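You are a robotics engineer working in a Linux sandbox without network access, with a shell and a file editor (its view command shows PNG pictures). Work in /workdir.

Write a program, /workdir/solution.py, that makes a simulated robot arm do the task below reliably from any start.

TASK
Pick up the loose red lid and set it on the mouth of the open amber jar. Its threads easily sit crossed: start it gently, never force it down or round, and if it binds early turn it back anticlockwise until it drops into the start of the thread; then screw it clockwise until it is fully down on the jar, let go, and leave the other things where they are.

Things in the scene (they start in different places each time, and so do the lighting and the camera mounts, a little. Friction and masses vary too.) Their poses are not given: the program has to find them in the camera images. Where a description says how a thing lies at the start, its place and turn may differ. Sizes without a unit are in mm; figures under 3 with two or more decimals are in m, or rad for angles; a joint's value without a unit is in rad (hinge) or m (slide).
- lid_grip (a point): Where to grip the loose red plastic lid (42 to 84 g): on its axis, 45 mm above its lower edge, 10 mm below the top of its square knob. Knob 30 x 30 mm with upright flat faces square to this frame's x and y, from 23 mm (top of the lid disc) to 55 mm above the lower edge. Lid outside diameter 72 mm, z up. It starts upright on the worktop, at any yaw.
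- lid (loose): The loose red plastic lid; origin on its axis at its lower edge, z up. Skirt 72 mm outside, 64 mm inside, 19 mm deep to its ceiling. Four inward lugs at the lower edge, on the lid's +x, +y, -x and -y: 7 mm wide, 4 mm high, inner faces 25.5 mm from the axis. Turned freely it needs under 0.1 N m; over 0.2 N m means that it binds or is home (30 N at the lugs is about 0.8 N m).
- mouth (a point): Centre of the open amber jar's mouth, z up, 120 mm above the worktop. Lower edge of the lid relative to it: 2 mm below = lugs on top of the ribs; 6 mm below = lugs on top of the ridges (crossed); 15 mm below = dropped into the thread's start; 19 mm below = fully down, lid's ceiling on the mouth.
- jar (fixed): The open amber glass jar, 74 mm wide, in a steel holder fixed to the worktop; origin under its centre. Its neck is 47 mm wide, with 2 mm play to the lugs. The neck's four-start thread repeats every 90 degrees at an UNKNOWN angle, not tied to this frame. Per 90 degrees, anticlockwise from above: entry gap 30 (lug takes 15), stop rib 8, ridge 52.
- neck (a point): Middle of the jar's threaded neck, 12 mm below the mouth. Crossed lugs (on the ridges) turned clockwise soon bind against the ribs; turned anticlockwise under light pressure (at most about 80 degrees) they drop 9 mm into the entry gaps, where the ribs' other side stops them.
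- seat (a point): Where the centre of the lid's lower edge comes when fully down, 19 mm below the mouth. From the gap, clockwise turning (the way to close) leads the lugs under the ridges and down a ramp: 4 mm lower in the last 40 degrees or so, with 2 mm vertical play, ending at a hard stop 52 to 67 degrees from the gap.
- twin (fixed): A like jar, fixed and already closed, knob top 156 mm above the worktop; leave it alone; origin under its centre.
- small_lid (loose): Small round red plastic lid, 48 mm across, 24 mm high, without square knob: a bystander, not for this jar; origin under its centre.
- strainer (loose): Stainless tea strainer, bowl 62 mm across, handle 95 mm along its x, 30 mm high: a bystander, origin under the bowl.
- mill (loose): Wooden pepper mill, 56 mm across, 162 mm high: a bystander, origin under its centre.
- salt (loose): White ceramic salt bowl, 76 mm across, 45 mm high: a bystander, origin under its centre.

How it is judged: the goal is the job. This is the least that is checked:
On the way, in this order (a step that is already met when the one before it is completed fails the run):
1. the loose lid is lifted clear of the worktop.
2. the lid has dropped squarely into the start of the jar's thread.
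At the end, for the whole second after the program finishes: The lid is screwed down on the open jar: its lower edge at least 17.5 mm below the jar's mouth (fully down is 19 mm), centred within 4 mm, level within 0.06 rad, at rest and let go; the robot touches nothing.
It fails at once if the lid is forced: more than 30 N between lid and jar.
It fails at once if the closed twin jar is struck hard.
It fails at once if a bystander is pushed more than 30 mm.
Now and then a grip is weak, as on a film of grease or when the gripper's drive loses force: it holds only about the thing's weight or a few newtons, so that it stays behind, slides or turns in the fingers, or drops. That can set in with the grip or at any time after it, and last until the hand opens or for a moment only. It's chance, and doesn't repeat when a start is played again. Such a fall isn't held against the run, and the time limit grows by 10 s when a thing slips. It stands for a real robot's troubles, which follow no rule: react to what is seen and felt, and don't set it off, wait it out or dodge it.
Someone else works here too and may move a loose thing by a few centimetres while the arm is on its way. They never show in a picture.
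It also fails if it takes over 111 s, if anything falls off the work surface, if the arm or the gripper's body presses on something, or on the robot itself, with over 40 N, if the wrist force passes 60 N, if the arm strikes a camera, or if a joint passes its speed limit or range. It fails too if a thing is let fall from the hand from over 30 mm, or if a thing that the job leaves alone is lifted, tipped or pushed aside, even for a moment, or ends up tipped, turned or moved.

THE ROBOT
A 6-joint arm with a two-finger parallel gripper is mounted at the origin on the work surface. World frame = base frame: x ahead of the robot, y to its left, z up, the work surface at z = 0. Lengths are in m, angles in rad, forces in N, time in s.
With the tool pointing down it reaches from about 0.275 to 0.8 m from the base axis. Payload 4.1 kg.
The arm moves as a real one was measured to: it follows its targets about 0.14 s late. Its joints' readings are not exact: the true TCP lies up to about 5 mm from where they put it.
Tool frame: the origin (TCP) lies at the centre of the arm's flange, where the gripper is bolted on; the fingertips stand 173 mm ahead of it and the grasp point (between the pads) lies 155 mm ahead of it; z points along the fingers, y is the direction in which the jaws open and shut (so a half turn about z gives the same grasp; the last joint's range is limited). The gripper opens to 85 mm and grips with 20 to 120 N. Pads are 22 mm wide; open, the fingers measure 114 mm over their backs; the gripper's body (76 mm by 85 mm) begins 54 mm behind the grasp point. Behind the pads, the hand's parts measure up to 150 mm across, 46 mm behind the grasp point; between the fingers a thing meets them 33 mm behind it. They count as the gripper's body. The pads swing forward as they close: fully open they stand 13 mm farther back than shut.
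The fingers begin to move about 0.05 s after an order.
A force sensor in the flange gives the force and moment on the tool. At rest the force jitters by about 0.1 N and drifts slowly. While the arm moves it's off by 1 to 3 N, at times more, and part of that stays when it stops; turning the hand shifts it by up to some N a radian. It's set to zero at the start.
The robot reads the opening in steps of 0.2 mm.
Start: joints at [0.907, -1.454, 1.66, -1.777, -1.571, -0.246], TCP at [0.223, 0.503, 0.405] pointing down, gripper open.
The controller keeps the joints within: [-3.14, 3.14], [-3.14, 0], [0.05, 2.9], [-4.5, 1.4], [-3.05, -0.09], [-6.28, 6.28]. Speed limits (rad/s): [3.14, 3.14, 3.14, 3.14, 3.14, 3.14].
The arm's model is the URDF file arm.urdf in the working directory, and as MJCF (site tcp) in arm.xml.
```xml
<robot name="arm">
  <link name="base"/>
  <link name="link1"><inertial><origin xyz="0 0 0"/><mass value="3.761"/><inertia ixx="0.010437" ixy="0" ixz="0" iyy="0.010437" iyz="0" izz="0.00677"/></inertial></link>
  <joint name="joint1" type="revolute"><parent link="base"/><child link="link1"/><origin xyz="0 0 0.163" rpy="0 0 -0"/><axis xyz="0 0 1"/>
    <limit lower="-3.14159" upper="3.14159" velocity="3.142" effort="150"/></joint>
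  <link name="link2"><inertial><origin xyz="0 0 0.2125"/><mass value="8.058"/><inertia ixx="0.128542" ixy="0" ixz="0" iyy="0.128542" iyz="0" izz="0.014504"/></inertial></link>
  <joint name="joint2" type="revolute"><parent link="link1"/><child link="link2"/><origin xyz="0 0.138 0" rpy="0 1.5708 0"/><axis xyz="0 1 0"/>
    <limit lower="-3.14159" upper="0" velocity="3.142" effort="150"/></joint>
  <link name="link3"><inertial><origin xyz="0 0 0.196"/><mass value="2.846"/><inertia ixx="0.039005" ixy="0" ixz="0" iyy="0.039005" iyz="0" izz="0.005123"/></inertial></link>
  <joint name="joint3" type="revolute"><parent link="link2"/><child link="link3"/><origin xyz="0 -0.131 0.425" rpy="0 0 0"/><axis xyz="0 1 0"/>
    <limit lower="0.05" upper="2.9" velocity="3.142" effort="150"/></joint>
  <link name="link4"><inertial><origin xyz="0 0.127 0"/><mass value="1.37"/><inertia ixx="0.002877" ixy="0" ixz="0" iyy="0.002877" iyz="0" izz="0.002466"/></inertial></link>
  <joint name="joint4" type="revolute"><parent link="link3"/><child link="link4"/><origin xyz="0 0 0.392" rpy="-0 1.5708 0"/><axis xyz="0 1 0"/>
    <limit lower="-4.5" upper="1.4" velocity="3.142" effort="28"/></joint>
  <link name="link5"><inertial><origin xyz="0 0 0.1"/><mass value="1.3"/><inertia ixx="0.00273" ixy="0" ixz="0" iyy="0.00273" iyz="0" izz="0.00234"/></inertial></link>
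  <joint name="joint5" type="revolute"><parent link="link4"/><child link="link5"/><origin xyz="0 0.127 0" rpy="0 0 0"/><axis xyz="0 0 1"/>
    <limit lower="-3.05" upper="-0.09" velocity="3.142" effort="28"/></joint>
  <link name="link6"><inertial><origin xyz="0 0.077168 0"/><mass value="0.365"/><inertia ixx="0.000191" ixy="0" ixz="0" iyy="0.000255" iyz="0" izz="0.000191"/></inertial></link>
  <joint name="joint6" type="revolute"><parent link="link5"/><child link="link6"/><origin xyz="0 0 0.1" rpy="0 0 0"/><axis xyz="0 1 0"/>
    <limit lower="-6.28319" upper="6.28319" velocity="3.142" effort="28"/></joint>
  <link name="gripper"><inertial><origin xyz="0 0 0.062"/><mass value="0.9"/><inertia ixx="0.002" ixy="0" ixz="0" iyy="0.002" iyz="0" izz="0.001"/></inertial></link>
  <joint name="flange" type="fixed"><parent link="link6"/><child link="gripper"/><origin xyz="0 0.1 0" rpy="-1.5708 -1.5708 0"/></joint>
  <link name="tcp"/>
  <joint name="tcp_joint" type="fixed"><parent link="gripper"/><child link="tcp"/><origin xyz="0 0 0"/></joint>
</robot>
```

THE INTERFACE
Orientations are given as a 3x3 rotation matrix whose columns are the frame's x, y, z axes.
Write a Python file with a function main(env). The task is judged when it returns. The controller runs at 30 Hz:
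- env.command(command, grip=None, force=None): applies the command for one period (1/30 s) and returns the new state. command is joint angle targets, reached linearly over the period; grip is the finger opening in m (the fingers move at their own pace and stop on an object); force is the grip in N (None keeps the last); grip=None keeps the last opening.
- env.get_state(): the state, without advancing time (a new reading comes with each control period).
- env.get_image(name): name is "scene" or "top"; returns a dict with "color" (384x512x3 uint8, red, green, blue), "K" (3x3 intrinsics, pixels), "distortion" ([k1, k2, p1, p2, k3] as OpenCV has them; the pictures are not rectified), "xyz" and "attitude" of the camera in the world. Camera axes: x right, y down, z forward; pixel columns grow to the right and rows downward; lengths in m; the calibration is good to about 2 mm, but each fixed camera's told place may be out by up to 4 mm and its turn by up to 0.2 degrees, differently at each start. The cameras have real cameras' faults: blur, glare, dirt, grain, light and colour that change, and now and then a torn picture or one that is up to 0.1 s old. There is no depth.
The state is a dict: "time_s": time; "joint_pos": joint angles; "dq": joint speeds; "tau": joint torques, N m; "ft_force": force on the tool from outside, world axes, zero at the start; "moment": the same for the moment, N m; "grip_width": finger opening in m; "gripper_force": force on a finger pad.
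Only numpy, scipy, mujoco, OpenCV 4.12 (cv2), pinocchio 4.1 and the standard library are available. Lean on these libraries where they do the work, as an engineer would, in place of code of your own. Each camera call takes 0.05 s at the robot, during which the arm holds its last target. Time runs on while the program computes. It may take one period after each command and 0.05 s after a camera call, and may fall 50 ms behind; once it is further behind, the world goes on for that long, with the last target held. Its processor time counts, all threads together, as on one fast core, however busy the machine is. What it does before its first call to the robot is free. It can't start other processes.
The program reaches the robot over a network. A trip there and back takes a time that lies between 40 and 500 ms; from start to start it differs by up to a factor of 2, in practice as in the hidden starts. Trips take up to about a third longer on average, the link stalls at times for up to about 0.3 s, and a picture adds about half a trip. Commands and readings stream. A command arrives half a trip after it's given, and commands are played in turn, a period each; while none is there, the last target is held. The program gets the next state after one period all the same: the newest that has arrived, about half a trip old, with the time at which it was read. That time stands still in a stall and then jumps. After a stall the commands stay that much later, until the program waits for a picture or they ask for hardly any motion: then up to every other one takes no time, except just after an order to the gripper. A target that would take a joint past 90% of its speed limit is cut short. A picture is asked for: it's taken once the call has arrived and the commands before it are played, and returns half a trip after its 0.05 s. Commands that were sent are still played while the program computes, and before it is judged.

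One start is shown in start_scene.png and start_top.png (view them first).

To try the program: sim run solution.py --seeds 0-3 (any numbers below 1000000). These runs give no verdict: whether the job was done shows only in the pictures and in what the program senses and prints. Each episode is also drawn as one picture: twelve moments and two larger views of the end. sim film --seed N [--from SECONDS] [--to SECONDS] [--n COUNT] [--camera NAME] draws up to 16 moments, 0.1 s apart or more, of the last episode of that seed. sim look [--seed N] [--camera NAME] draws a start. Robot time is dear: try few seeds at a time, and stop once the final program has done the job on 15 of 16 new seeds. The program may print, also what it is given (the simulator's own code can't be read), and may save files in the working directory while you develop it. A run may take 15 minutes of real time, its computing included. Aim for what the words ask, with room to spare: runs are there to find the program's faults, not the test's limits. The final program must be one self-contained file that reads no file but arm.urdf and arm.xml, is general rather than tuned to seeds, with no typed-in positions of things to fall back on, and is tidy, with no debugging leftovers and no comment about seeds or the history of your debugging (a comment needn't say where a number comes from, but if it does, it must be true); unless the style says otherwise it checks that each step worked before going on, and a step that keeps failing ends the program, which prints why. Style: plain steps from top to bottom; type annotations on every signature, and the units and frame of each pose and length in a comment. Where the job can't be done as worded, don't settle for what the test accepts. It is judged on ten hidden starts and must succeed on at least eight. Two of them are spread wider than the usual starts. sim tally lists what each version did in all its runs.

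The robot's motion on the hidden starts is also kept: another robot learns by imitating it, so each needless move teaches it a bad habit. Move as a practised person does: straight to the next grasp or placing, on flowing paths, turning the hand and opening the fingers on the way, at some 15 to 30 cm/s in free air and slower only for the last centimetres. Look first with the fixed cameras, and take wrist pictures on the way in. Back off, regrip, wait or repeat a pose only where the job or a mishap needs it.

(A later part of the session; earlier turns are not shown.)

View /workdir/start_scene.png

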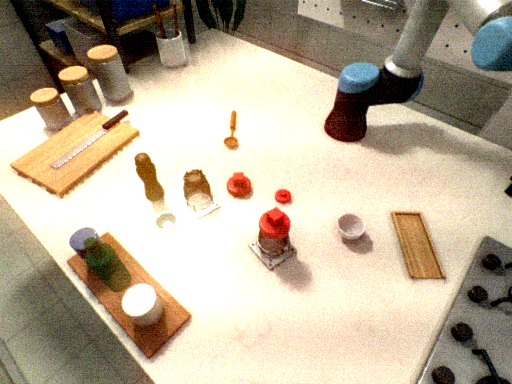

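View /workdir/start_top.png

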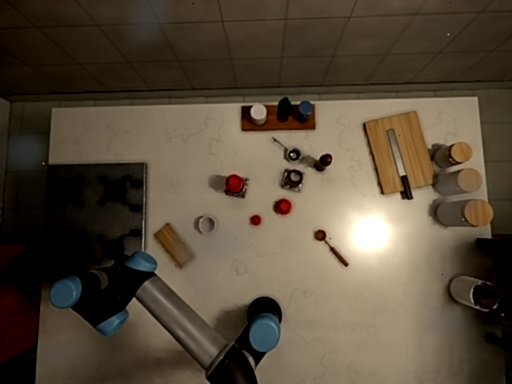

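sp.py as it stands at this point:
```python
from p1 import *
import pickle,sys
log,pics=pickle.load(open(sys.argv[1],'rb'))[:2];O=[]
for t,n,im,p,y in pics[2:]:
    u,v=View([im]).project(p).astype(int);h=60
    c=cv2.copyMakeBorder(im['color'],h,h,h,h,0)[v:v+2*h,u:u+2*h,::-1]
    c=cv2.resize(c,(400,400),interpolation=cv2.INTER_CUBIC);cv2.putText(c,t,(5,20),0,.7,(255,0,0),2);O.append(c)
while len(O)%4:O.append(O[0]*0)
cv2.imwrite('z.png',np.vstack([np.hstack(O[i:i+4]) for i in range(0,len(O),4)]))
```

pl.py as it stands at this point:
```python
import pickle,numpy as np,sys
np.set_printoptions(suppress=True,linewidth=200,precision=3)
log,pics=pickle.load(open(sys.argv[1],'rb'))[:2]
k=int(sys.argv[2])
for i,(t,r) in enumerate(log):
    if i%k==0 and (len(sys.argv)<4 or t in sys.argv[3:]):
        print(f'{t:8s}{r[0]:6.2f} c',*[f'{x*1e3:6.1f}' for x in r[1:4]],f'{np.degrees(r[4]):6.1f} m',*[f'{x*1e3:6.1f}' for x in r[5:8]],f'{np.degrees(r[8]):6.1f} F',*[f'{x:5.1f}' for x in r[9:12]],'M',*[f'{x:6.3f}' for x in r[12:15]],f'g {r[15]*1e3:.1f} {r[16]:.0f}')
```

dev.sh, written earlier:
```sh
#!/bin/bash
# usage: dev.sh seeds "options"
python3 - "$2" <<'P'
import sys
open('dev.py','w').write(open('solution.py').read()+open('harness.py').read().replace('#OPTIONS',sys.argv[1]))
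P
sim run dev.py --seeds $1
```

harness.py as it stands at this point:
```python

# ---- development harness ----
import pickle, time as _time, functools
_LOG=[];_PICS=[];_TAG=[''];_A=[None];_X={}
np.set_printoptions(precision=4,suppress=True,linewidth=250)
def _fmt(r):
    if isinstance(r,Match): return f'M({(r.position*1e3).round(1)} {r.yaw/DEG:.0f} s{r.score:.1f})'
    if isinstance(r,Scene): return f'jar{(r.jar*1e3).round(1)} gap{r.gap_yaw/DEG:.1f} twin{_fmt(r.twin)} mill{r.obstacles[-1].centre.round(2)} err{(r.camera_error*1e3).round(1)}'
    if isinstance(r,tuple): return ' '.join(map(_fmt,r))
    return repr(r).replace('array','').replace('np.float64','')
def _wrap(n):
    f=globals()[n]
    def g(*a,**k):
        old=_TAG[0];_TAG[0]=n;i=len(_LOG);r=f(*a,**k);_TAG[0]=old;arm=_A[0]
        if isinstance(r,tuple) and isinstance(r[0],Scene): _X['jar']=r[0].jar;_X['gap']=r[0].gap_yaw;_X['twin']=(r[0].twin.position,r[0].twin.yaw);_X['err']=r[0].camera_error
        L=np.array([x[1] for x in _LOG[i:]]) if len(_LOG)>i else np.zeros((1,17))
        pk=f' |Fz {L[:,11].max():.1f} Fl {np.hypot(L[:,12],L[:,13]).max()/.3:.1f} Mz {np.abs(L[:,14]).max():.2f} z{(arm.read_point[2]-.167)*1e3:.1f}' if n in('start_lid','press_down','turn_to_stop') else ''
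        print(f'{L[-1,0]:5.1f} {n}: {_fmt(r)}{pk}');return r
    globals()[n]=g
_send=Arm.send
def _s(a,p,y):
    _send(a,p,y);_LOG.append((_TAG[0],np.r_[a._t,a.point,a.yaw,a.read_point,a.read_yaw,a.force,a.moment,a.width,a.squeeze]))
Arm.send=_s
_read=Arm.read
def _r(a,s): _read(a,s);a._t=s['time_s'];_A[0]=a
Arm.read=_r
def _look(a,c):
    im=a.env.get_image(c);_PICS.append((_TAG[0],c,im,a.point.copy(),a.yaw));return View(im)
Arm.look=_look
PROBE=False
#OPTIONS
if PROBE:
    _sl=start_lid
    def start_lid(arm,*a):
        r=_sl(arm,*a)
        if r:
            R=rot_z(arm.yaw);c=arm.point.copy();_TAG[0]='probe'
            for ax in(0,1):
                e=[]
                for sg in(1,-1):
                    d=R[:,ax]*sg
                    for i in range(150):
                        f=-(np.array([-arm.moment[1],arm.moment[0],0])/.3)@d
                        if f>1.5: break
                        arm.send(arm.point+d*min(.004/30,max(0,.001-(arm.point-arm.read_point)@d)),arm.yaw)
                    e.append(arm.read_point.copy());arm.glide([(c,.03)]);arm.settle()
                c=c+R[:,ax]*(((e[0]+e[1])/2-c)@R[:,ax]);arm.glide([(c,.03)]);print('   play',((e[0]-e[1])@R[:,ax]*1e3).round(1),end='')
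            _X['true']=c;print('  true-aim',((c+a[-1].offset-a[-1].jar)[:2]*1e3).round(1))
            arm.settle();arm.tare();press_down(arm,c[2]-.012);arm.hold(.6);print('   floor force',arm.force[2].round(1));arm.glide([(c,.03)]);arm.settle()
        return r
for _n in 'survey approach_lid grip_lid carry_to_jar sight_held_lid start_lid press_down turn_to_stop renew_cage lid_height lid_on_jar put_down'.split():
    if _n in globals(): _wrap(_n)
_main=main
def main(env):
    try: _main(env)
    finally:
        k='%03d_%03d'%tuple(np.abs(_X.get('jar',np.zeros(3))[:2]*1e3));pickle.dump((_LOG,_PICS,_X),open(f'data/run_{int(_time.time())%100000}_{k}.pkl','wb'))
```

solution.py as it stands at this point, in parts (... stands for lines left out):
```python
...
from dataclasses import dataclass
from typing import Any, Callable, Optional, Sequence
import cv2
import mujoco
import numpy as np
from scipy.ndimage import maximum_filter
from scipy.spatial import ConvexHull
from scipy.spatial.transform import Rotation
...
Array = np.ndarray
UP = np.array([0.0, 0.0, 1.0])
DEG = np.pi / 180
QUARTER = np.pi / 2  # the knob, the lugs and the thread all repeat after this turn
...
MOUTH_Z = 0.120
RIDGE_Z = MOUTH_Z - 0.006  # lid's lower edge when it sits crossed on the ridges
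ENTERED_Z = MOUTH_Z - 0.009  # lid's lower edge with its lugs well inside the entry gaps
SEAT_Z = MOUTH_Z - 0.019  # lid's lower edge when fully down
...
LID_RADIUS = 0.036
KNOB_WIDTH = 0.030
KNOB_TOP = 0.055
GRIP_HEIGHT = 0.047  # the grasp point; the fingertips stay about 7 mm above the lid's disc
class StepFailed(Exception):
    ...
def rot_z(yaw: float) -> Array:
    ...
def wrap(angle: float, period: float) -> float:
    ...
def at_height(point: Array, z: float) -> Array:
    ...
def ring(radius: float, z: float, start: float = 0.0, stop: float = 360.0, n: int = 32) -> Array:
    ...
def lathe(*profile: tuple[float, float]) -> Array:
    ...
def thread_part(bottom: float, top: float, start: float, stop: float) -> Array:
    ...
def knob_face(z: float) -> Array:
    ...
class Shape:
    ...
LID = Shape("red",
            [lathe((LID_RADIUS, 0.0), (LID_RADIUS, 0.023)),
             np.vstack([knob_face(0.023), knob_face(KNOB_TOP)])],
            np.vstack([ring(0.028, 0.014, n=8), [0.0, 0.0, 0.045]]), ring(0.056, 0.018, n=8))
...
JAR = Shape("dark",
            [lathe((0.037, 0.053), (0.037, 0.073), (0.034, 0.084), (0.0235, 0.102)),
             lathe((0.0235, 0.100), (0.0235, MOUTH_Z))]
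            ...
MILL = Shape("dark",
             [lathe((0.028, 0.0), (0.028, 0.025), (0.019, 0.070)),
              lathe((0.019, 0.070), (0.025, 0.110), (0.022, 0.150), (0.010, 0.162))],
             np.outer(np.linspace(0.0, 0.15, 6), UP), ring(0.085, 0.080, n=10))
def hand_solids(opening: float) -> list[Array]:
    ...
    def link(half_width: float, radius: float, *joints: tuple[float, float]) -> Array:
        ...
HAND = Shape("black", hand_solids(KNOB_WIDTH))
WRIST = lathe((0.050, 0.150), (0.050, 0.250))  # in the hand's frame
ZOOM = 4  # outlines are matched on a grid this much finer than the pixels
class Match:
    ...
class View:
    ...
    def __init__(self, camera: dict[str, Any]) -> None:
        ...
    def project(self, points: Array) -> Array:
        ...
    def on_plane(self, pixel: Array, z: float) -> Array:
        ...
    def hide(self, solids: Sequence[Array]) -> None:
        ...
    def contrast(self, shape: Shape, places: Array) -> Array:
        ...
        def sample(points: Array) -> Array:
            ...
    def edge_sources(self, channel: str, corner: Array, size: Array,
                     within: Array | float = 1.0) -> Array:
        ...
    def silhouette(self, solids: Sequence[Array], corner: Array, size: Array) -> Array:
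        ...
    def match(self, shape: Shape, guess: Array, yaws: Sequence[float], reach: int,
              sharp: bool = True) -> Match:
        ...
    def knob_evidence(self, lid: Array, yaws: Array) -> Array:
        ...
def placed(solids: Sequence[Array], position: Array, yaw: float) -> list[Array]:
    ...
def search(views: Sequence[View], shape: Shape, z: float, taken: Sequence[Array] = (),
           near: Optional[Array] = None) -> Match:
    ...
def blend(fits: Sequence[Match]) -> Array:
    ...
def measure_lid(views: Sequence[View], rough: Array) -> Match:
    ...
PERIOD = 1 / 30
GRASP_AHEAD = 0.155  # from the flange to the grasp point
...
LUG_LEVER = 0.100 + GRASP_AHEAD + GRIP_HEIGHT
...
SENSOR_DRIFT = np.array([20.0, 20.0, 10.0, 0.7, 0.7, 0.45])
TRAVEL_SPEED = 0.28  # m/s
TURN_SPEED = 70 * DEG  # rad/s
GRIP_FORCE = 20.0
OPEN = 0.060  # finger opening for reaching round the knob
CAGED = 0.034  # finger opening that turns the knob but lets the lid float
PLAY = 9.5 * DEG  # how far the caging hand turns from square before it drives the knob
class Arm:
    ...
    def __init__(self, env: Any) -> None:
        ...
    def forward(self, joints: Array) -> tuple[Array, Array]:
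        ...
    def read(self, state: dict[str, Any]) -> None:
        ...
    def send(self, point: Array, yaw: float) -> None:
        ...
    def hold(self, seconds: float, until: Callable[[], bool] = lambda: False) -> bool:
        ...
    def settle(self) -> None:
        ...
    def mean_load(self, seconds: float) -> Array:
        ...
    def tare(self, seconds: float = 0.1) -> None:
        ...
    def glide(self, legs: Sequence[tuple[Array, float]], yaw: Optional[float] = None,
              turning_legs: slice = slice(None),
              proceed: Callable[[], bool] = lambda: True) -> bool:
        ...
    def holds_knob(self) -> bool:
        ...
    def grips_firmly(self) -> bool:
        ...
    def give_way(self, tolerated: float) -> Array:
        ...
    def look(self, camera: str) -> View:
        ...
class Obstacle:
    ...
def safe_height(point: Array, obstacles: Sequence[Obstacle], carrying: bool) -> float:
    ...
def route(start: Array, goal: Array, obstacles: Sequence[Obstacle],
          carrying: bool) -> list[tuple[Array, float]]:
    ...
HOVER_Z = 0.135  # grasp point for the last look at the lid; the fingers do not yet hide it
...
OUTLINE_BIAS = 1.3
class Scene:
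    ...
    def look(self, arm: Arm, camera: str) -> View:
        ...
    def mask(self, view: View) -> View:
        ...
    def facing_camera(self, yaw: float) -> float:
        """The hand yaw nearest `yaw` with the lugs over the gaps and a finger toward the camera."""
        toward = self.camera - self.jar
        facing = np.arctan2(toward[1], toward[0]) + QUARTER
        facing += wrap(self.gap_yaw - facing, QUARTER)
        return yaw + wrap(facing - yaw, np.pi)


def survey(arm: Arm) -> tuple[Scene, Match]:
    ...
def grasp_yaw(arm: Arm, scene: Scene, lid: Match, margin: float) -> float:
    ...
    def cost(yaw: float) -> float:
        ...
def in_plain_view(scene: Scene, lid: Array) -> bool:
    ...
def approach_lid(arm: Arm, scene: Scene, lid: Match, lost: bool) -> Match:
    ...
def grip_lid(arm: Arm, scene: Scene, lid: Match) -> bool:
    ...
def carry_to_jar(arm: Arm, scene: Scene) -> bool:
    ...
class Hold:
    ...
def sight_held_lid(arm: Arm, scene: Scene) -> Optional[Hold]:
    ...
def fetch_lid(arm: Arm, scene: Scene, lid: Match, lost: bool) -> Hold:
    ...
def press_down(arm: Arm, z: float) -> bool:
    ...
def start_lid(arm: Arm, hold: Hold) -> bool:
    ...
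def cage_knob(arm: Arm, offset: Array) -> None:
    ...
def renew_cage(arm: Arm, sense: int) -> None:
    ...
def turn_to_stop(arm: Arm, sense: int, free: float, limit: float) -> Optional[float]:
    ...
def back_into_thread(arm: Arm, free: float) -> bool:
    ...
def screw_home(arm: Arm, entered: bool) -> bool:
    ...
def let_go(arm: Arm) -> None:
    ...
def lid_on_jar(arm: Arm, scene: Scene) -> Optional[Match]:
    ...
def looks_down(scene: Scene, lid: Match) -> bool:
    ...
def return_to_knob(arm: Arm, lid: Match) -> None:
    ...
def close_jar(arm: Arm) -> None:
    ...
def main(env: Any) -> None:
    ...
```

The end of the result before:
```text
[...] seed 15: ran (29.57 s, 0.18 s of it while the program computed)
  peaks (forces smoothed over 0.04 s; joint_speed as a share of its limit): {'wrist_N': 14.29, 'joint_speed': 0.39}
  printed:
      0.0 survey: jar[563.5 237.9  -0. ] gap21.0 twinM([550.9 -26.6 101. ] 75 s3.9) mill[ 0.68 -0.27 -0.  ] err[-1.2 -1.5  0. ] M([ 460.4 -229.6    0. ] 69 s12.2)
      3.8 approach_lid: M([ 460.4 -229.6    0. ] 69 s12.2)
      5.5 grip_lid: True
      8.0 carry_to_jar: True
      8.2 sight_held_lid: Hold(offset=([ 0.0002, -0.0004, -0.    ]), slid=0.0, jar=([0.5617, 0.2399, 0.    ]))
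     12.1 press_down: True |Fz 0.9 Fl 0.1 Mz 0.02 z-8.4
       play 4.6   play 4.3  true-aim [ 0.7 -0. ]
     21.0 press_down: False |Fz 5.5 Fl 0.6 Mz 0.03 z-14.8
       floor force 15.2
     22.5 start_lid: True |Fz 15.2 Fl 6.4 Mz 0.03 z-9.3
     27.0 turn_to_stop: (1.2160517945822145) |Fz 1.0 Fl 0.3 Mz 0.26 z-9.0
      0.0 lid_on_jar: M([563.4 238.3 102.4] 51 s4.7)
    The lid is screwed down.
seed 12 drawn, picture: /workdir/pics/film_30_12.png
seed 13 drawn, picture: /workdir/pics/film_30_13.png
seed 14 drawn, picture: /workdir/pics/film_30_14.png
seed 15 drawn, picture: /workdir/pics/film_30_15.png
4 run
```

```bash
cd /workdir; python3 - <<'E'
s=open('solution.py').read()
s=s.replace("""        facing += wrap(self.gap_yaw - facing, QUARTER)
""","""        # Err toward the ridges: from there the gap is a short turn back, from the ribs a long one.
        facing += wrap(self.gap_yaw - 2 * DEG - facing, QUARTER)
""")
open('solution.py','w').write(s)
h=open('harness.py').read()
h=h.replace("PROBE=False\n","PROBE=False;YAW=0;AIM=(0,0);HIGH=0;DROP=None;ASIDE=False;DISTRUST=0\n")
h=h.replace("if PROBE:","""_sv=survey
def survey(arm):
    s,l=_sv(arm);s.gap_yaw+=YAW*DEG;return s,l
_sh=sight_held_lid
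def sight_held_lid(*a):
    h=_sh(*a)
    if h: h.jar[:2]+=np.array(AIM)*1e-3
    return h
_gl=grip_lid
def grip_lid(*a):
    global GRIP_HEIGHT
    GRIP_HEIGHT+=HIGH*1e-3;r=_gl(*a);GRIP_HEIGHT-=HIGH*1e-3;return r
if ASIDE: in_plain_view=lambda *a:False
if DISTRUST:
    _ld=looks_down
    def looks_down(*a):
        global DISTRUST
        DISTRUST-=1;return DISTRUST<0 and _ld(*a)
if DROP:
    _s2=Arm.send;_n=[0]
    def _s3(a,p,y):
        if _TAG[0]==DROP[0]: _n[0]+=1
        o=a.opening
        if DROP[1]<=_n[0]<DROP[1]+DROP[2]: a.opening=.033
        _s2(a,p,y);a.opening=o
    Arm.send=_s3
if PROBE:""")
open('harness.py','w').write(h)
E
f(){ ./dev.sh $1 "$2" | grep -v -E "drawn|^1 run|printed:"; }
f 16 "YAW=-25;ASIDE=True"; f 17 "YAW=20;DROP=('carry_to_jar',1,20)"; f 18 "AIM=(0,5);DISTRUST=1"; f 19 "HIGH=9"; f 20 "DROP=('carry_to_jar',35,8);AIM=(4,-3)"
```

```text
seed 16: ran (32.41 s, 0.21 s of it while the program computed)
  peaks (forces smoothed over 0.04 s; joint_speed as a share of its limit): {'wrist_N': 14.92, 'joint_speed': 0.46}; upsets: ['lid was moved 20 mm at 3.0 s']
      0.0 survey: jar[644.3   8.8   0. ] gap5.0 twinM([631.3 236.2 101. ] 15 s3.9) mill[ 0.66 -0.3  -0.  ] err[-7.  -5.4  0. ] M([545.2 -85.    0. ] 66 s10.7)
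      3.9 approach_lid: M([563.9 -90.    0. ] 75 s10.7)
      7.3 grip_lid: True
      9.0 carry_to_jar: True
      9.2 sight_held_lid: Hold(offset=([0.0049, 0.0003, 0.    ]), slid=0.0, jar=([0.6428, 0.0062, 0.    ]))
     12.9 press_down: False |Fz 8.1 Fl 1.4 Mz 0.03 z-5.8
     14.5 start_lid: False |Fz 15.4 Fl 2.9 Mz 0.03 z-5.1
     24.6 turn_to_stop: (0.7970637558203857) |Fz 1.6 Fl 2.4 Mz 0.26 z-4.9
     26.4 press_down: True |Fz 1.2 Fl 0.2 Mz 0.03 z-8.4
     29.7 turn_to_stop: (1.3667590337799898) |Fz 1.1 Fl 0.3 Mz 0.25 z-9.0
      0.0 lid_on_jar: M([643.8   9.2 100.8] 63 s3.0)
    The lid is screwed down.
seed 17: stopped at 0.53 s: the program stopped with an error, or used up its computing time (0.53 s)
  peaks (forces smoothed over 0.04 s; joint_speed as a share of its limit): {'wrist_N': 0.02, 'joint_speed': 0.0}
    Traceback (most recent call last):
      File "/workdir/dev.py", line 915, in main
        try: _main(env)
             ~~~~~^^^^^
      File "/workdir/dev.py", line 832, in main
        close_jar(Arm(env))
        ~~~~~~~~~^^^^^^^^^^
      File "/workdir/dev.py", line 811, in close_jar
        hold = fetch_lid(arm, scene, lid, lost)
      File "/workdir/dev.py", line 626, in fetch_lid
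        lid = approach_lid(arm, scene, lid, lost)
      File "/workdir/dev.py", line 848, in g
        old=_TAG[0];_TAG[0]=n;i=len(_LOG);r=f(*a,**k);_TAG[0]=old;arm=_A[0]
                                            ~^^^^^^^^
      File "/workdir/dev.py", line 536, in approach_lid
        arm.glide(route(arm.point, at_height(lid.position, HOVER_Z), scene.obstacles, False), yaw)
        ~~~~~~~~~^^^^^^^^^^^^^^^^^^^^^^^^^^^^^^^^^^^^^^^^^^^^^^^^^^^^^^^^^^^^^^^^^^^^^^^^^^^^^^^^^
      File "/workdir/dev.py", line 394, in glide
        self.send(pose[:3], pose[3])
        ~~~~~~~~~^^^^^^^^^^^^^^^^^^^
      File "/workdir/dev.py", line 889, in _s3
        if DROP[1]<=_n[0]<DROP[1]+DROP[2]: a.opening=.033
           ^^^^^^^^^^^^^^^^^^^^^^^^^^^^^^
    TypeError: '<=' not supported between instances of 'int' and 'str'
      0.0 survey: jar[654.2 196.5   0. ] gap72.5 twinM([588.5   5.4 101. ] 0 s5.1) mill[ 0.65 -0.26 -0.  ] err[-3.3  0.2  0. ] M([ 412.5 -161.8    0. ] 78 s14.7)
seed 18: ran (51.62 s, 0.15 s of it while the program computed)
  peaks (forces smoothed over 0.04 s; joint_speed as a share of its limit): {'wrist_N': 11.62, 'joint_speed': 0.46}; upsets: ['lid was moved 35 mm at 4.0 s']
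      0.0 survey: jar[686.2 -79.7   0. ] gap37.5 twinM([626.4 145.3 101. ] 0 s4.3) mill[ 0.66 -0.28 -0.  ] err[-3.8 -3.2  0. ] M([ 559.1 -265.     0. ] 9 s14.1)
      4.3 approach_lid: M([ 586.3 -248.9   -0. ] 21 s11.2)
      7.3 grip_lid: True
      9.5 carry_to_jar: True
      9.7 sight_held_lid: Hold(offset=([ 0.0014, -0.002 ,  0.    ]), slid=0.0, jar=([ 0.6844, -0.0764,  0.    ]))
     12.4 press_down: False |Fz 4.1 Fl 0.6 Mz 0.01 z-2.3
    The lid touched the neck off centre; moving it over.
     15.2 press_down: False |Fz 3.6 Fl 1.9 Mz 0.03 z-4.0
     16.7 start_lid: False |Fz 9.2 Fl 2.8 Mz 0.03 z-4.6
     23.5 turn_to_stop: (0.5359601083542654) |Fz 2.0 Fl 2.7 Mz 0.22 z-4.3
     24.5 press_down: False |Fz 3.9 Fl 0.8 Mz 0.01 z-4.7
      0.0 lid_on_jar: M([687.8 -80.7 108.5] 36 s3.7)
    The lid is not down on the jar; going back to it.
     28.7 press_down: True |Fz 1.4 Fl 0.1 Mz 0.02 z-5.3
     35.2 turn_to_stop: (0.5541374690355636) |Fz 2.7 Fl 2.1 Mz 0.23 z-5.8
     36.3 press_down: False |Fz 7.5 Fl 1.1 Mz 0.01 z-6.4
      0.0 lid_on_jar: M([688.1 -80.9 109.8] 36 s3.6)
    The lid is not down on the jar; going back to it.
     40.5 press_down: True |Fz 0.9 Fl 0.1 Mz 0.02 z-5.3
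     47.8 turn_to_stop: (0.6017894692945231) |Fz 2.3 Fl 1.9 Mz 0.22 z-5.8
     49.0 press_down: False |Fz 7.4 Fl 1.1 Mz 0.02 z-6.4
      0.0 lid_on_jar: M([688.1 -80.9 109.8] 36 s3.7)
    The lid is not down on the jar; going back to it.
    Stopped: the lid would not go down on the jar.
seed 19: ran (33.18 s, 0.13 s of it while the program computed)
  peaks (forces smoothed over 0.04 s; joint_speed as a share of its limit): {'wrist_N': 8.81, 'joint_speed': 0.39}
      0.0 survey: jar[561.4  29.9   0. ] gap15.0 twinM([571.8 269.6 101. ] 0 s4.0) mill[ 0.61 -0.24 -0.  ] err[0.3 0.9 0. ] M([ 522.2 -130.6   -0. ] 0 s12.4)
      3.6 approach_lid: M([ 522.2 -130.6   -0. ] 0 s12.4)
      5.4 grip_lid: True
      6.8 carry_to_jar: True
      7.0 sight_held_lid: Hold(offset=([ 0.0003, -0.0013, -0.    ]), slid=(0.006472916820427704), jar=([0.5618, 0.0294, 0.    ]))
     10.8 press_down: False |Fz 4.1 Fl 0.4 Mz 0.01 z2.9
    The lid touched the neck off centre; moving it over.
     13.3 press_down: False |Fz 4.0 Fl 0.7 Mz 0.02 z3.1
    The lid touched the neck off centre; moving it over.
     15.8 press_down: False |Fz 3.2 Fl 4.9 Mz 0.02 z2.7
    The lid touched the neck off centre; moving it over.
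     19.4 press_down: True |Fz 0.3 Fl 0.2 Mz 0.01 z-1.9
     19.4 start_lid: np.False_ |Fz 9.1 Fl 4.9 Mz 0.02 z-1.9
     24.4 turn_to_stop: (0.4069425176161461) |Fz 3.1 Fl 2.0 Mz 0.24 z-2.3
     27.0 press_down: True |Fz 1.9 Fl 0.3 Mz 0.01 z-8.4
     30.5 turn_to_stop: (1.38765083335934) |Fz 1.2 Fl 1.2 Mz 0.23 z-8.8
      0.0 lid_on_jar: M([561.   30.4 102. ] 48 s5.2)
    The lid is screwed down.
seed 20: stopped at 0.51 s: the program stopped with an error, or used up its computing time (0.51 s)
  peaks (forces smoothed over 0.04 s; joint_speed as a share of its limit): {'wrist_N': 0.02, 'joint_speed': 0.0}
    Traceback (most recent call last):
      File "/workdir/dev.py", line 915, in main
        try: _main(env)
             ~~~~~^^^^^
      File "/workdir/dev.py", line 832, in main
        close_jar(Arm(env))
        ~~~~~~~~~^^^^^^^^^^
      File "/workdir/dev.py", line 811, in close_jar
        hold = fetch_lid(arm, scene, lid, lost)
      File "/workdir/dev.py", line 626, in fetch_lid
        lid = approach_lid(arm, scene, lid, lost)
      File "/workdir/dev.py", line 848, in g
        old=_TAG[0];_TAG[0]=n;i=len(_LOG);r=f(*a,**k);_TAG[0]=old;arm=_A[0]
                                            ~^^^^^^^^
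      File "/workdir/dev.py", line 536, in approach_lid
        arm.glide(route(arm.point, at_height(lid.position, HOVER_Z), scene.obstacles, False), yaw)
        ~~~~~~~~~^^^^^^^^^^^^^^^^^^^^^^^^^^^^^^^^^^^^^^^^^^^^^^^^^^^^^^^^^^^^^^^^^^^^^^^^^^^^^^^^^
      File "/workdir/dev.py", line 394, in glide
        self.send(pose[:3], pose[3])
        ~~~~~~~~~^^^^^^^^^^^^^^^^^^^
      File "/workdir/dev.py", line 889, in _s3
        if DROP[1]<=_n[0]<DROP[1]+DROP[2]: a.opening=.033
           ^^^^^^^^^^^^^^^^^^^^^^^^^^^^^^
    TypeError: '<=' not supported between instances of 'int' and 'str'
      0.0 survey: jar[511.6 -15.4   0. ] gap10.5 twinM([497.6 219.8 101. ] 45 s4.1) mill[ 0.67 -0.29 -0.  ] err[-0.6 -2.   0. ] M([ 570.9 -320.5    0. ] 24 s11.9)
```

```bash
cd /workdir; sed -i 's/_n=\[0\]/_cnt=[0]/;s/_n\[0\]/_cnt[0]/g' harness.py; f=$(ls data/run*686_079*); python3 sp.py $f; python3 pl.py $f 6 press_down start_lid turn_to_stop close_jar "" | awk '$2>11 && $2<26' | cut -c1-140
```

View /workdir/z.png

```text
start_lid 11.11 c  683.0  -74.4  168.5  -54.5 m  682.9  -74.4  169.9  -54.5 F   1.1  -0.4  -0.1 M -0.044  0.022 -0.033 g 31.1 19
start_lid 11.31 c  683.0  -74.4  168.5  -54.5 m  683.0  -74.4  168.5  -54.5 F   0.2  -0.2  -0.0 M -0.043  0.015 -0.016 g 31.1 19
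press_down 11.50 c  683.0  -74.4  167.5  -54.5 m  683.0  -74.4  168.4  -54.5 F  -0.1   0.1   0.3 M -0.008  0.004  0.005 g 31.1 19
press_down 11.70 c  683.0  -74.4  166.5  -54.5 m  683.0  -74.4  167.7  -54.5 F  -0.4   0.3   0.7 M  0.006  0.004  0.011 g 31.1 19
press_down 11.91 c  683.0  -74.4  165.5  -54.5 m  683.0  -74.4  166.7  -54.5 F   0.1   0.1   0.1 M -0.004  0.002  0.006 g 31.1 19
press_down 12.11 c  683.0  -74.4  164.5  -54.5 m  683.0  -74.4  165.7  -54.5 F  -0.3  -0.1   0.3 M -0.019 -0.006  0.003 g 31.1 19
press_down 12.31 c  683.0  -74.4  163.5  -54.5 m  683.1  -74.4  164.8  -54.5 F  -0.1   0.3   1.7 M -0.014  0.035 -0.001 g 31.1 19
start_lid 12.51 c  683.0  -74.4  163.2  -54.5 m  683.3  -74.5  164.4  -54.5 F  -0.1   1.0   7.3 M -0.099  0.037 -0.026 g 31.1 20
start_lid 12.70 c  683.0  -74.4  163.2  -54.5 m  683.4  -74.5  164.2  -54.5 F  -0.3   1.3   8.9 M -0.131  0.178 -0.026 g 31.1 21
start_lid 12.91 c  683.0  -74.4  163.2  -54.5 m  683.4  -74.5  164.2  -54.5 F  -0.4   1.1   9.0 M -0.134  0.184 -0.029 g 31.1 21
start_lid 13.10 c  683.0  -74.4  163.5  -54.5 m  683.4  -74.6  164.2  -54.5 F  -0.6   1.4   9.1 M -0.130  0.179 -0.028 g 31.1 21
start_lid 13.30 c  683.0  -74.4  164.8  -54.5 m  683.4  -74.5  164.3  -54.5 F   0.1   0.9   7.8 M -0.168  0.055 -0.011 g 31.1 20
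start_lid 13.51 c  683.0  -74.4  165.2  -54.5 m  683.2  -74.5  164.8  -54.5 F  -0.2   0.4   2.2 M -0.106 -0.051  0.026 g 31.1 19
start_lid 13.71 c  683.0  -74.4  165.2  -54.5 m  683.0  -74.4  165.1  -54.5 F  -1.0   0.1   0.4 M -0.027 -0.032  0.020 g 31.1 19
start_lid 13.91 c  683.0  -74.4  165.2  -54.5 m  683.0  -74.4  165.1  -54.5 F   0.3   0.1  -0.1 M  0.007  0.003  0.000 g 31.1 19
start_lid 14.11 c  682.4  -75.4  165.2  -54.5 m  683.0  -74.5  165.1  -54.5 F   0.1  -0.1  -0.2 M  0.014 -0.004 -0.004 g 31.1 19
start_lid 14.30 c  681.7  -76.5  165.2  -54.5 m  682.7  -74.9  165.1  -54.5 F   0.6   0.2  -0.2 M  0.038  0.000 -0.013 g 31.1 19
press_down 14.51 c  681.7  -76.5  164.7  -54.5 m  681.9  -76.2  165.1  -54.5 F   0.5   0.3  -0.2 M  0.019  0.009 -0.020 g 31.1 19
press_down 14.70 c  681.7  -76.5  163.7  -54.5 m  681.7  -76.4  164.9  -54.5 F  -0.1   0.5   0.3 M  0.041  0.055 -0.017 g 31.1 19
press_down 14.91 c  681.7  -76.5  162.7  -54.5 m  681.8  -76.5  164.1  -54.5 F   2.0  -0.4  -1.0 M -0.181 -0.457  0.009 g 31.1 19
press_down 15.10 c  682.1  -76.7  161.7  -54.5 m  681.8  -76.6  163.2  -54.5 F   0.7  -0.3   2.2 M -0.175 -0.245 -0.003 g 31.1 19
start_lid 15.31 c  682.1  -76.7  161.3  -54.5 m  682.2  -76.8  162.5  -54.5 F   1.9  -1.6  -0.3 M -0.533 -0.397  0.010 g 31.1 19
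start_lid 15.51 c  682.1  -76.7  161.3  -54.5 m  682.2  -77.1  161.5  -54.5 F   1.4  -2.0  -0.1 M -0.673 -0.360 -0.008 g 31.1 19
start_lid 15.70 c  682.1  -76.7  161.3  -54.5 m  682.2  -77.1  161.4  -54.5 F   1.5  -2.1   0.1 M -0.662 -0.350 -0.006 g 31.1 19
start_lid 15.91 c  682.1  -76.7  161.6  -54.5 m  682.2  -77.1  161.4  -54.5 F   1.0  -2.1  -0.1 M -0.664 -0.349 -0.005 g 31.1 19
start_lid 16.11 c  682.1  -76.7  162.3  -54.5 m  682.2  -77.1  161.5  -54.5 F   2.1  -2.2  -0.7 M -0.706 -0.476  0.006 g 31.1 19
start_lid 16.30 c  682.1  -76.7  162.4  -54.5 m  682.1  -77.1  162.0  -54.5 F   2.0  -2.1  -0.9 M -0.689 -0.386 -0.007 g 31.1 19
start_lid 16.50 c  682.1  -76.7  162.4  -54.5 m  682.2  -77.0  162.4  -54.5 F   1.3  -2.2  -0.9 M -0.677 -0.383  0.002 g 31.1 19
start_lid 16.71 c  682.1  -76.7  162.4  -54.5 m  682.1  -77.1  162.4  -54.5 F   1.3  -2.4  -1.2 M -0.678 -0.365 -0.000 g 31.1 19
turn_to_stop 17.51 c  683.2  -78.3  162.4  -50.1 m  683.4  -78.6  162.4  -54.5 F  -0.7   3.1   1.1 M  0.684  0.399 -0.015 g 34.1 0
turn_to_stop 17.71 c  683.0  -77.9  162.4  -47.4 m  683.3  -78.4  162.5  -51.7 F  -0.2   2.2   0.7 M  0.650  0.375  0.000 g 34.1 0
turn_to_stop 17.91 c  682.8  -77.5  162.4  -47.0 m  683.1  -78.0  162.4  -48.2 F   0.3   1.1   0.0 M  0.613  0.331  0.000 g 34.1 0
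turn_to_stop 18.11 c  682.6  -77.2  162.4  -46.0 m  682.9  -77.6  162.5  -47.1 F  -0.5   0.2   0.5 M  0.601  0.313  0.002 g 34.1 0
turn_to_stop 18.31 c  682.5  -76.9  162.4  -45.0 m  682.7  -77.3  162.4  -46.3 F  -0.3   0.2  -0.0 M  0.589  0.306  0.000 g 34.1 0
turn_to_stop 18.51 c  682.3  -76.5  162.4  -44.0 m  682.5  -77.0  162.5  -45.3 F   0.1   0.1   0.3 M  0.591  0.289  0.000 g 34.1 0
turn_to_stop 18.71 c  682.1  -76.2  162.4  -43.0 m  682.3  -76.7  162.4  -44.3 F  -0.1  -0.2   0.2 M  0.566  0.274 -0.002 g 34.1 0
turn_to_stop 18.91 c  682.0  -76.0  162.4  -42.0 m  682.2  -76.3  162.4  -43.3 F  -0.0  -0.0  -0.2 M  0.528  0.307 -0.011 g 34.1 0
turn_to_stop 19.11 c  681.8  -75.7  162.4  -41.0 m  682.0  -76.1  162.4  -42.3 F   0.1   0.2  -0.0 M  0.540  0.306 -0.001 g 34.1 0
turn_to_stop 19.31 c  681.7  -75.4  162.4  -40.0 m  681.9  -75.8  162.4  -41.3 F   0.0  -0.6   0.2 M  0.536  0.305  0.000 g 34.1 0
turn_to_stop 19.51 c  681.5  -75.1  162.4  -39.0 m  681.7  -75.5  162.4  -40.3 F   0.3   0.1  -0.2 M  0.509  0.304 -0.008 g 34.1 0
turn_to_stop 19.71 c  681.4  -74.9  162.4  -38.0 m  681.5  -75.3  162.5  -39.3 F  -0.6  -0.6   0.6 M  0.345  0.417 -0.002 g 34.1 0
turn_to_stop 19.91 c  681.2  -74.8  162.4  -37.0 m  681.4  -75.2  162.5  -38.3 F  -0.9  -0.5   0.9 M  0.196  0.529 -0.004 g 34.1 1
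turn_to_stop 20.11 c  680.9  -74.7  162.4  -36.0 m  681.2  -75.1  162.6  -37.3 F  -0.1  -0.3   1.5 M  0.094  0.623 -0.019 g 34.1 1
turn_to_stop 20.31 c  680.5  -74.7  162.4  -35.0 m  680.9  -75.0  162.6  -36.3 F  -0.4  -0.3   1.2 M  0.023  0.674 -0.013 g 34.1 1
turn_to_stop 20.51 c  680.2  -74.7  162.4  -34.0 m  680.6  -75.0  162.6  -35.4 F  -0.1  -0.2   1.3 M -0.007  0.679 -0.003 g 34.1 1
turn_to_stop 20.71 c  679.8  -74.7  162.4  -33.0 m  680.2  -75.0  162.6  -34.4 F  -0.4   0.0   0.8 M -0.033  0.666  0.008 g 34.1 1
turn_to_stop 20.90 c  679.5  -74.7  162.4  -32.0 m  679.9  -75.0  162.6  -33.4 F  -0.6   0.0   0.4 M -0.006  0.624 -0.003 g 34.1 1
turn_to_stop 21.10 c  679.2  -74.7  162.4  -31.0 m  679.5  -75.0  162.6  -32.4 F   0.5   0.2   0.1 M  0.026  0.566 -0.017 g 34.1 2
turn_to_stop 21.31 c  678.9  -74.7  162.4  -30.1 m  679.2  -75.0  162.6  -31.4 F   0.3   0.4   1.0 M  0.042  0.490 -0.042 g 34.1 2
turn_to_stop 21.51 c  678.7  -74.7  162.4  -29.3 m  679.0  -75.0  162.6  -30.4 F  -0.2   0.4   0.3 M -0.004  0.500 -0.068 g 34.1 4
turn_to_stop 21.71 c  678.5  -74.7  162.4  -28.6 m  678.8  -75.0  162.7  -29.6 F  -0.1  -0.0   1.1 M -0.092  0.602 -0.091 g 34.1 5
turn_to_stop 21.91 c  678.1  -74.8  162.4  -27.8 m  678.6  -75.1  162.7  -28.8 F  -0.3  -0.1   1.0 M -0.189  0.677 -0.119 g 34.1 5
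turn_to_stop 22.11 c  677.7  -74.9  162.4  -27.1 m  678.2  -75.2  162.7  -28.1 F  -0.6  -0.4   0.9 M -0.249  0.701 -0.130 g 34.1 6
turn_to_stop 22.31 c  677.3  -75.1  162.4  -26.5 m  677.8  -75.3  162.7  -27.4 F  -0.4  -0.5   0.9 M -0.297  0.738 -0.130 g 34.1 6
turn_to_stop 22.51 c  676.9  -75.2  162.4  -25.9 m  677.4  -75.5  162.8  -26.7 F  -0.3  -0.1   1.3 M -0.305  0.737 -0.127 g 34.1 6
turn_to_stop 22.71 c  676.4  -75.4  162.4  -25.1 m  677.0  -75.7  162.8  -26.1 F  -0.2  -0.0   0.6 M -0.312  0.743 -0.123 g 34.1 6
turn_to_stop 22.91 c  676.0  -75.6  162.4  -24.5 m  676.6  -75.8  162.8  -25.4 F   0.6   0.0   0.9 M -0.220  0.643 -0.144 g 34.1 7
turn_to_stop 23.11 c  675.7  -75.7  162.4  -24.0 m  676.1  -76.0  162.8  -24.7 F   1.1   0.9  -0.5 M -0.060  0.420 -0.163 g 34.1 8
turn_to_stop 23.30 c  675.6  -75.7  162.4  -23.5 m  675.8  -76.0  162.7  -24.2 F   1.3   0.3  -1.2 M  0.002  0.271 -0.207 g 34.1 9
press_down 24.31 c  675.6  -75.6  161.8  -33.8 m  675.7  -75.7  162.5  -33.6 F  -0.3   0.0  -0.5 M  0.001 -0.003  0.003 g 34.1 6
press_down 24.51 c  675.6  -75.6  160.8  -33.8 m  675.7  -75.7  162.3  -33.8 F  -1.2  -0.2   2.8 M  0.037  0.191  0.004 g 34.1 6
```

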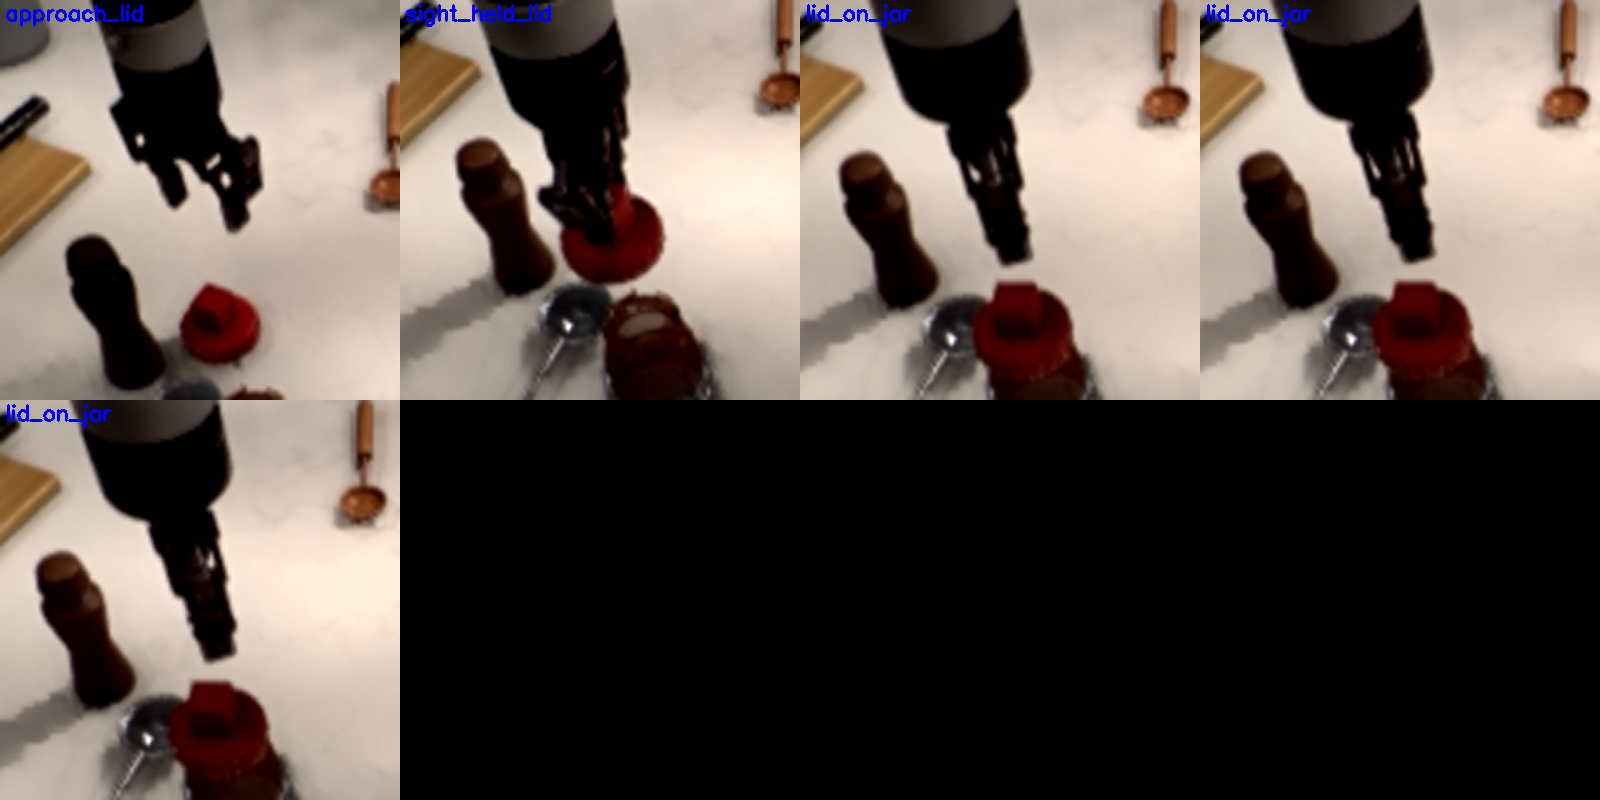

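```bash
cd /workdir; cat > t9.py <<'E'
from solution import *
import pickle,glob
yaws=np.arange(0,90,3)*DEG
def ev2(v,lid,sh):
    corner, size = v.project(lid + 0.03 * UP) - 20, np.full(2, 40 * ZOOM)
    disc = v.silhouette(placed(LID.solids[:1], lid, 0.0), corner, size)
    disc = cv2.erode(disc, cv2.getStructuringElement(cv2.MORPH_ELLIPSE, (3 * ZOOM + 1,) * 2))
    dark = v.edge_sources("dark", corner, size, 1 - disc);lit=-v.edge_sources("black", corner, size, disc)
    out=[];w=slice(sh,160-sh)
    kn=v.silhouette([lathe((.024,.045),(.024,.06))+lid],corner,size)
    dark = v.edge_sources("dark", corner, size, (1 - disc)*kn)
    for y in yaws:
        S=placed(LID.solids+[knob_face(KNOB_TOP)],lid,y)
        out.append((cv2.matchTemplate(dark,v.silhouette(S[:2],corner,size)[w,w],cv2.TM_CCORR)+cv2.matchTemplate(lit,v.silhouette(S[2:],corner,size)[w,w],cv2.TM_CCORR)).max())
    return np.array(out)
def pk(e): return np.angle(((e-e.min())**4*np.exp(4j*yaws)).sum())/4/DEG%90
R=[]
for f in sorted(glob.glob('data/run*')):
    log,pics,X=pickle.load(open(f,'rb'))
    W=[r[15] for t,r in log if t=='sight_held_lid']
    if not W: continue
    V=[View(p[2]) for p in pics[:3]];sc=Scene(X['jar'],X['gap'],Match(X['twin'][0],X['twin'][1],0),[],V[0].centre,X['err'])
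    for v in V: sc.mask(v)
    lid=search(V[:2],LID,0,[X['twin'][0],X['jar']]).position;l2=search(V[2:],LID,0,near=lid).position
    F=[v.match(LID,l,yaws[::5],3) for v,l in zip(V,(lid,lid,l2))]
    a=[yaws[v.knob_evidence(m.position,yaws).argmax()]/DEG for v,m in zip(V,F)];b=[pk(ev2(v,m.position,3)) for v,m in zip(V,F)]
    t,n,im,p,y=[x for x in pics if x[0]=='sight_held_lid'][0];v=sc.mask(View(im));v.hide([WRIST+p]);h=v.match(HAND,p,[y],6,sharp=False);v.hide(placed(HAND.solids,h.position,y));g=h.position-GRIP_HEIGHT*UP;l=v.match(LID,g,[y],8)
    es=np.linalg.solve((v.project(g+.001*np.array([rot_z(y)[:,0],-UP]))-v.project(g)).T,v.project(l.position)-v.project(g))
    mv=np.linalg.norm(l2-lid)>.012;gy=[r[4] for t,r in log if t=='grip_lid'][-1]/DEG%90
    print(f[-11:-4],'w %.1f'%(W[0]*1e3),'grip yaw %.0f'%gy,np.round(a),np.round(b),'moved' if mv else '     ',es.round(1),round(h.score,1),round(l.score,1))
    R.append([wrap(a[0]-a[1],90),wrap(b[0]-b[1],90)]+([np.nan]*2 if mv else [wrap(a[0]-a[2],90),wrap(b[0]-b[2],90)]))
print(np.nanstd(R,0),np.nanmean(R,0))
E
python3 t9.py;  python3 pl.py $(ls data/run*686_079*) 2 grip_lid | tail -9
```

```text
601_083 w 32.6 grip yaw 45 [42. 36. 45.] [42. 34. 44.]       [ 0.7 -1.4] 4.9 8.8
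561_210 w 30.9 grip yaw 6 [ 0. 87.  6.] [90. 89. 89.]       [4.6 3.7] 4.9 9.5
612_183 w 29.6 grip yaw 3 [3. 3. 3.] [2. 2. 2.]       [3.8 3.3] 4.5 8.9
586_019 w 29.9 grip yaw 51 [51. 39. 51.] [50. 37. 50.]       [0.5 1.9] 5.9 10.6
475_077 w 29.6 grip yaw 27 [21. 24. 27.] [30. 24. 30.] moved [1.9 0.2] 5.3 9.3
540_292 w 29.6 grip yaw 15 [15.  9. 15.] [14. 13. 15.] moved [-1.6  2.9] 4.5 9.8
525_281 w 29.9 grip yaw 51 [51. 69. 51.] [57. 63. 61.]       [5.2 2.9] 5.3 8.8
462_035 w 29.6 grip yaw 78 [78. 75. 78.] [77. 81. 76.]       [4.5 2. ] 5.5 8.7
478_227 w 29.9 grip yaw 9 [12. 36.  9.] [10. 15.  9.] moved [-0.2  1.9] 5.2 9.0
535_001 w 30.6 grip yaw 78 [81.  9. 78.] [82.  7. 83.] moved [-0.1  1.9] 6.1 10.1
522_066 w 30.1 grip yaw 78 [78. 75. 72.] [75. 80. 71.]       [-2.2  2.3] 5.8 10.8
563_237 w 29.9 grip yaw 69 [72. 66. 72.] [65. 69. 64.]       [-0.5  0.2] 4.7 8.4
619_004 w 30.6 grip yaw 45 [45. 54. 48.] [48. 53. 49.]       [1.8 1.1] 6.1 9.3
531_061 w 30.4 grip yaw 57 [60. 63. 57.] [62. 65. 61.] moved [6.1 1.9] 6.0 10.9
644_008 w 31.1 grip yaw 75 [66. 69. 72.] [69. 67. 74.] moved [ 4.9 -2.1] 4.8 6.1
686_079 w 31.1 grip yaw 21 [15.  9. 21.] [15. 15. 16.] moved [2.4 0.1] 5.7 8.0
561_029 w 29.9 grip yaw 0 [84.  0. 84.] [85. 88. 85.]       [-1.4  8. ] 6.0 9.1
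[9.68178828 5.98854487 2.93938769 1.91669527] [-2.29411765 -1.06772783 -0.6         0.10172955]
grip_lid  6.79 c  586.3 -248.9   47.0   21.0 m  586.4 -248.9   47.2   21.0 F   0.3  -0.8   1.2 M -0.032  0.028  0.002 g 31.1 20
grip_lid  6.86 c  586.3 -248.9   47.0   21.0 m  586.4 -249.0   47.2   21.0 F  -0.1  -0.8   1.6 M -0.033  0.025  0.002 g 31.1 20
grip_lid  6.92 c  586.3 -248.9   47.0   21.0 m  586.4 -248.9   47.2   21.0 F   0.1  -0.7   1.6 M -0.035  0.026  0.000 g 31.1 20
grip_lid  6.99 c  586.3 -248.9   47.0   21.0 m  586.4 -249.0   47.2   21.0 F  -0.2  -0.4   1.6 M -0.036  0.030  0.003 g 31.1 20
grip_lid  7.06 c  586.3 -248.9   47.0   21.0 m  586.4 -249.0   47.2   21.0 F   0.0  -0.6   1.4 M -0.032  0.025  0.004 g 31.1 20
grip_lid  7.12 c  586.3 -248.9   47.0   21.0 m  586.4 -249.0   47.1   21.0 F  -0.1  -0.7   1.3 M -0.030  0.024 -0.002 g 31.1 20
grip_lid  7.19 c  586.3 -248.9   47.0   21.0 m  586.4 -249.0   47.2   21.0 F  -0.3  -1.0   1.5 M -0.036  0.025  0.004 g 31.1 20
grip_lid  7.26 c  586.3 -248.9   47.0   21.0 m  586.4 -249.0   47.2   21.0 F  -0.1  -0.7   1.3 M -0.031  0.029 -0.000 g 31.1 20
grip_lid  7.33 c  586.3 -248.9   47.0   21.0 m  586.4 -249.0   47.1   21.0 F  -0.3  -0.8   1.3 M -0.027  0.031 -0.001 g 31.1 20
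```

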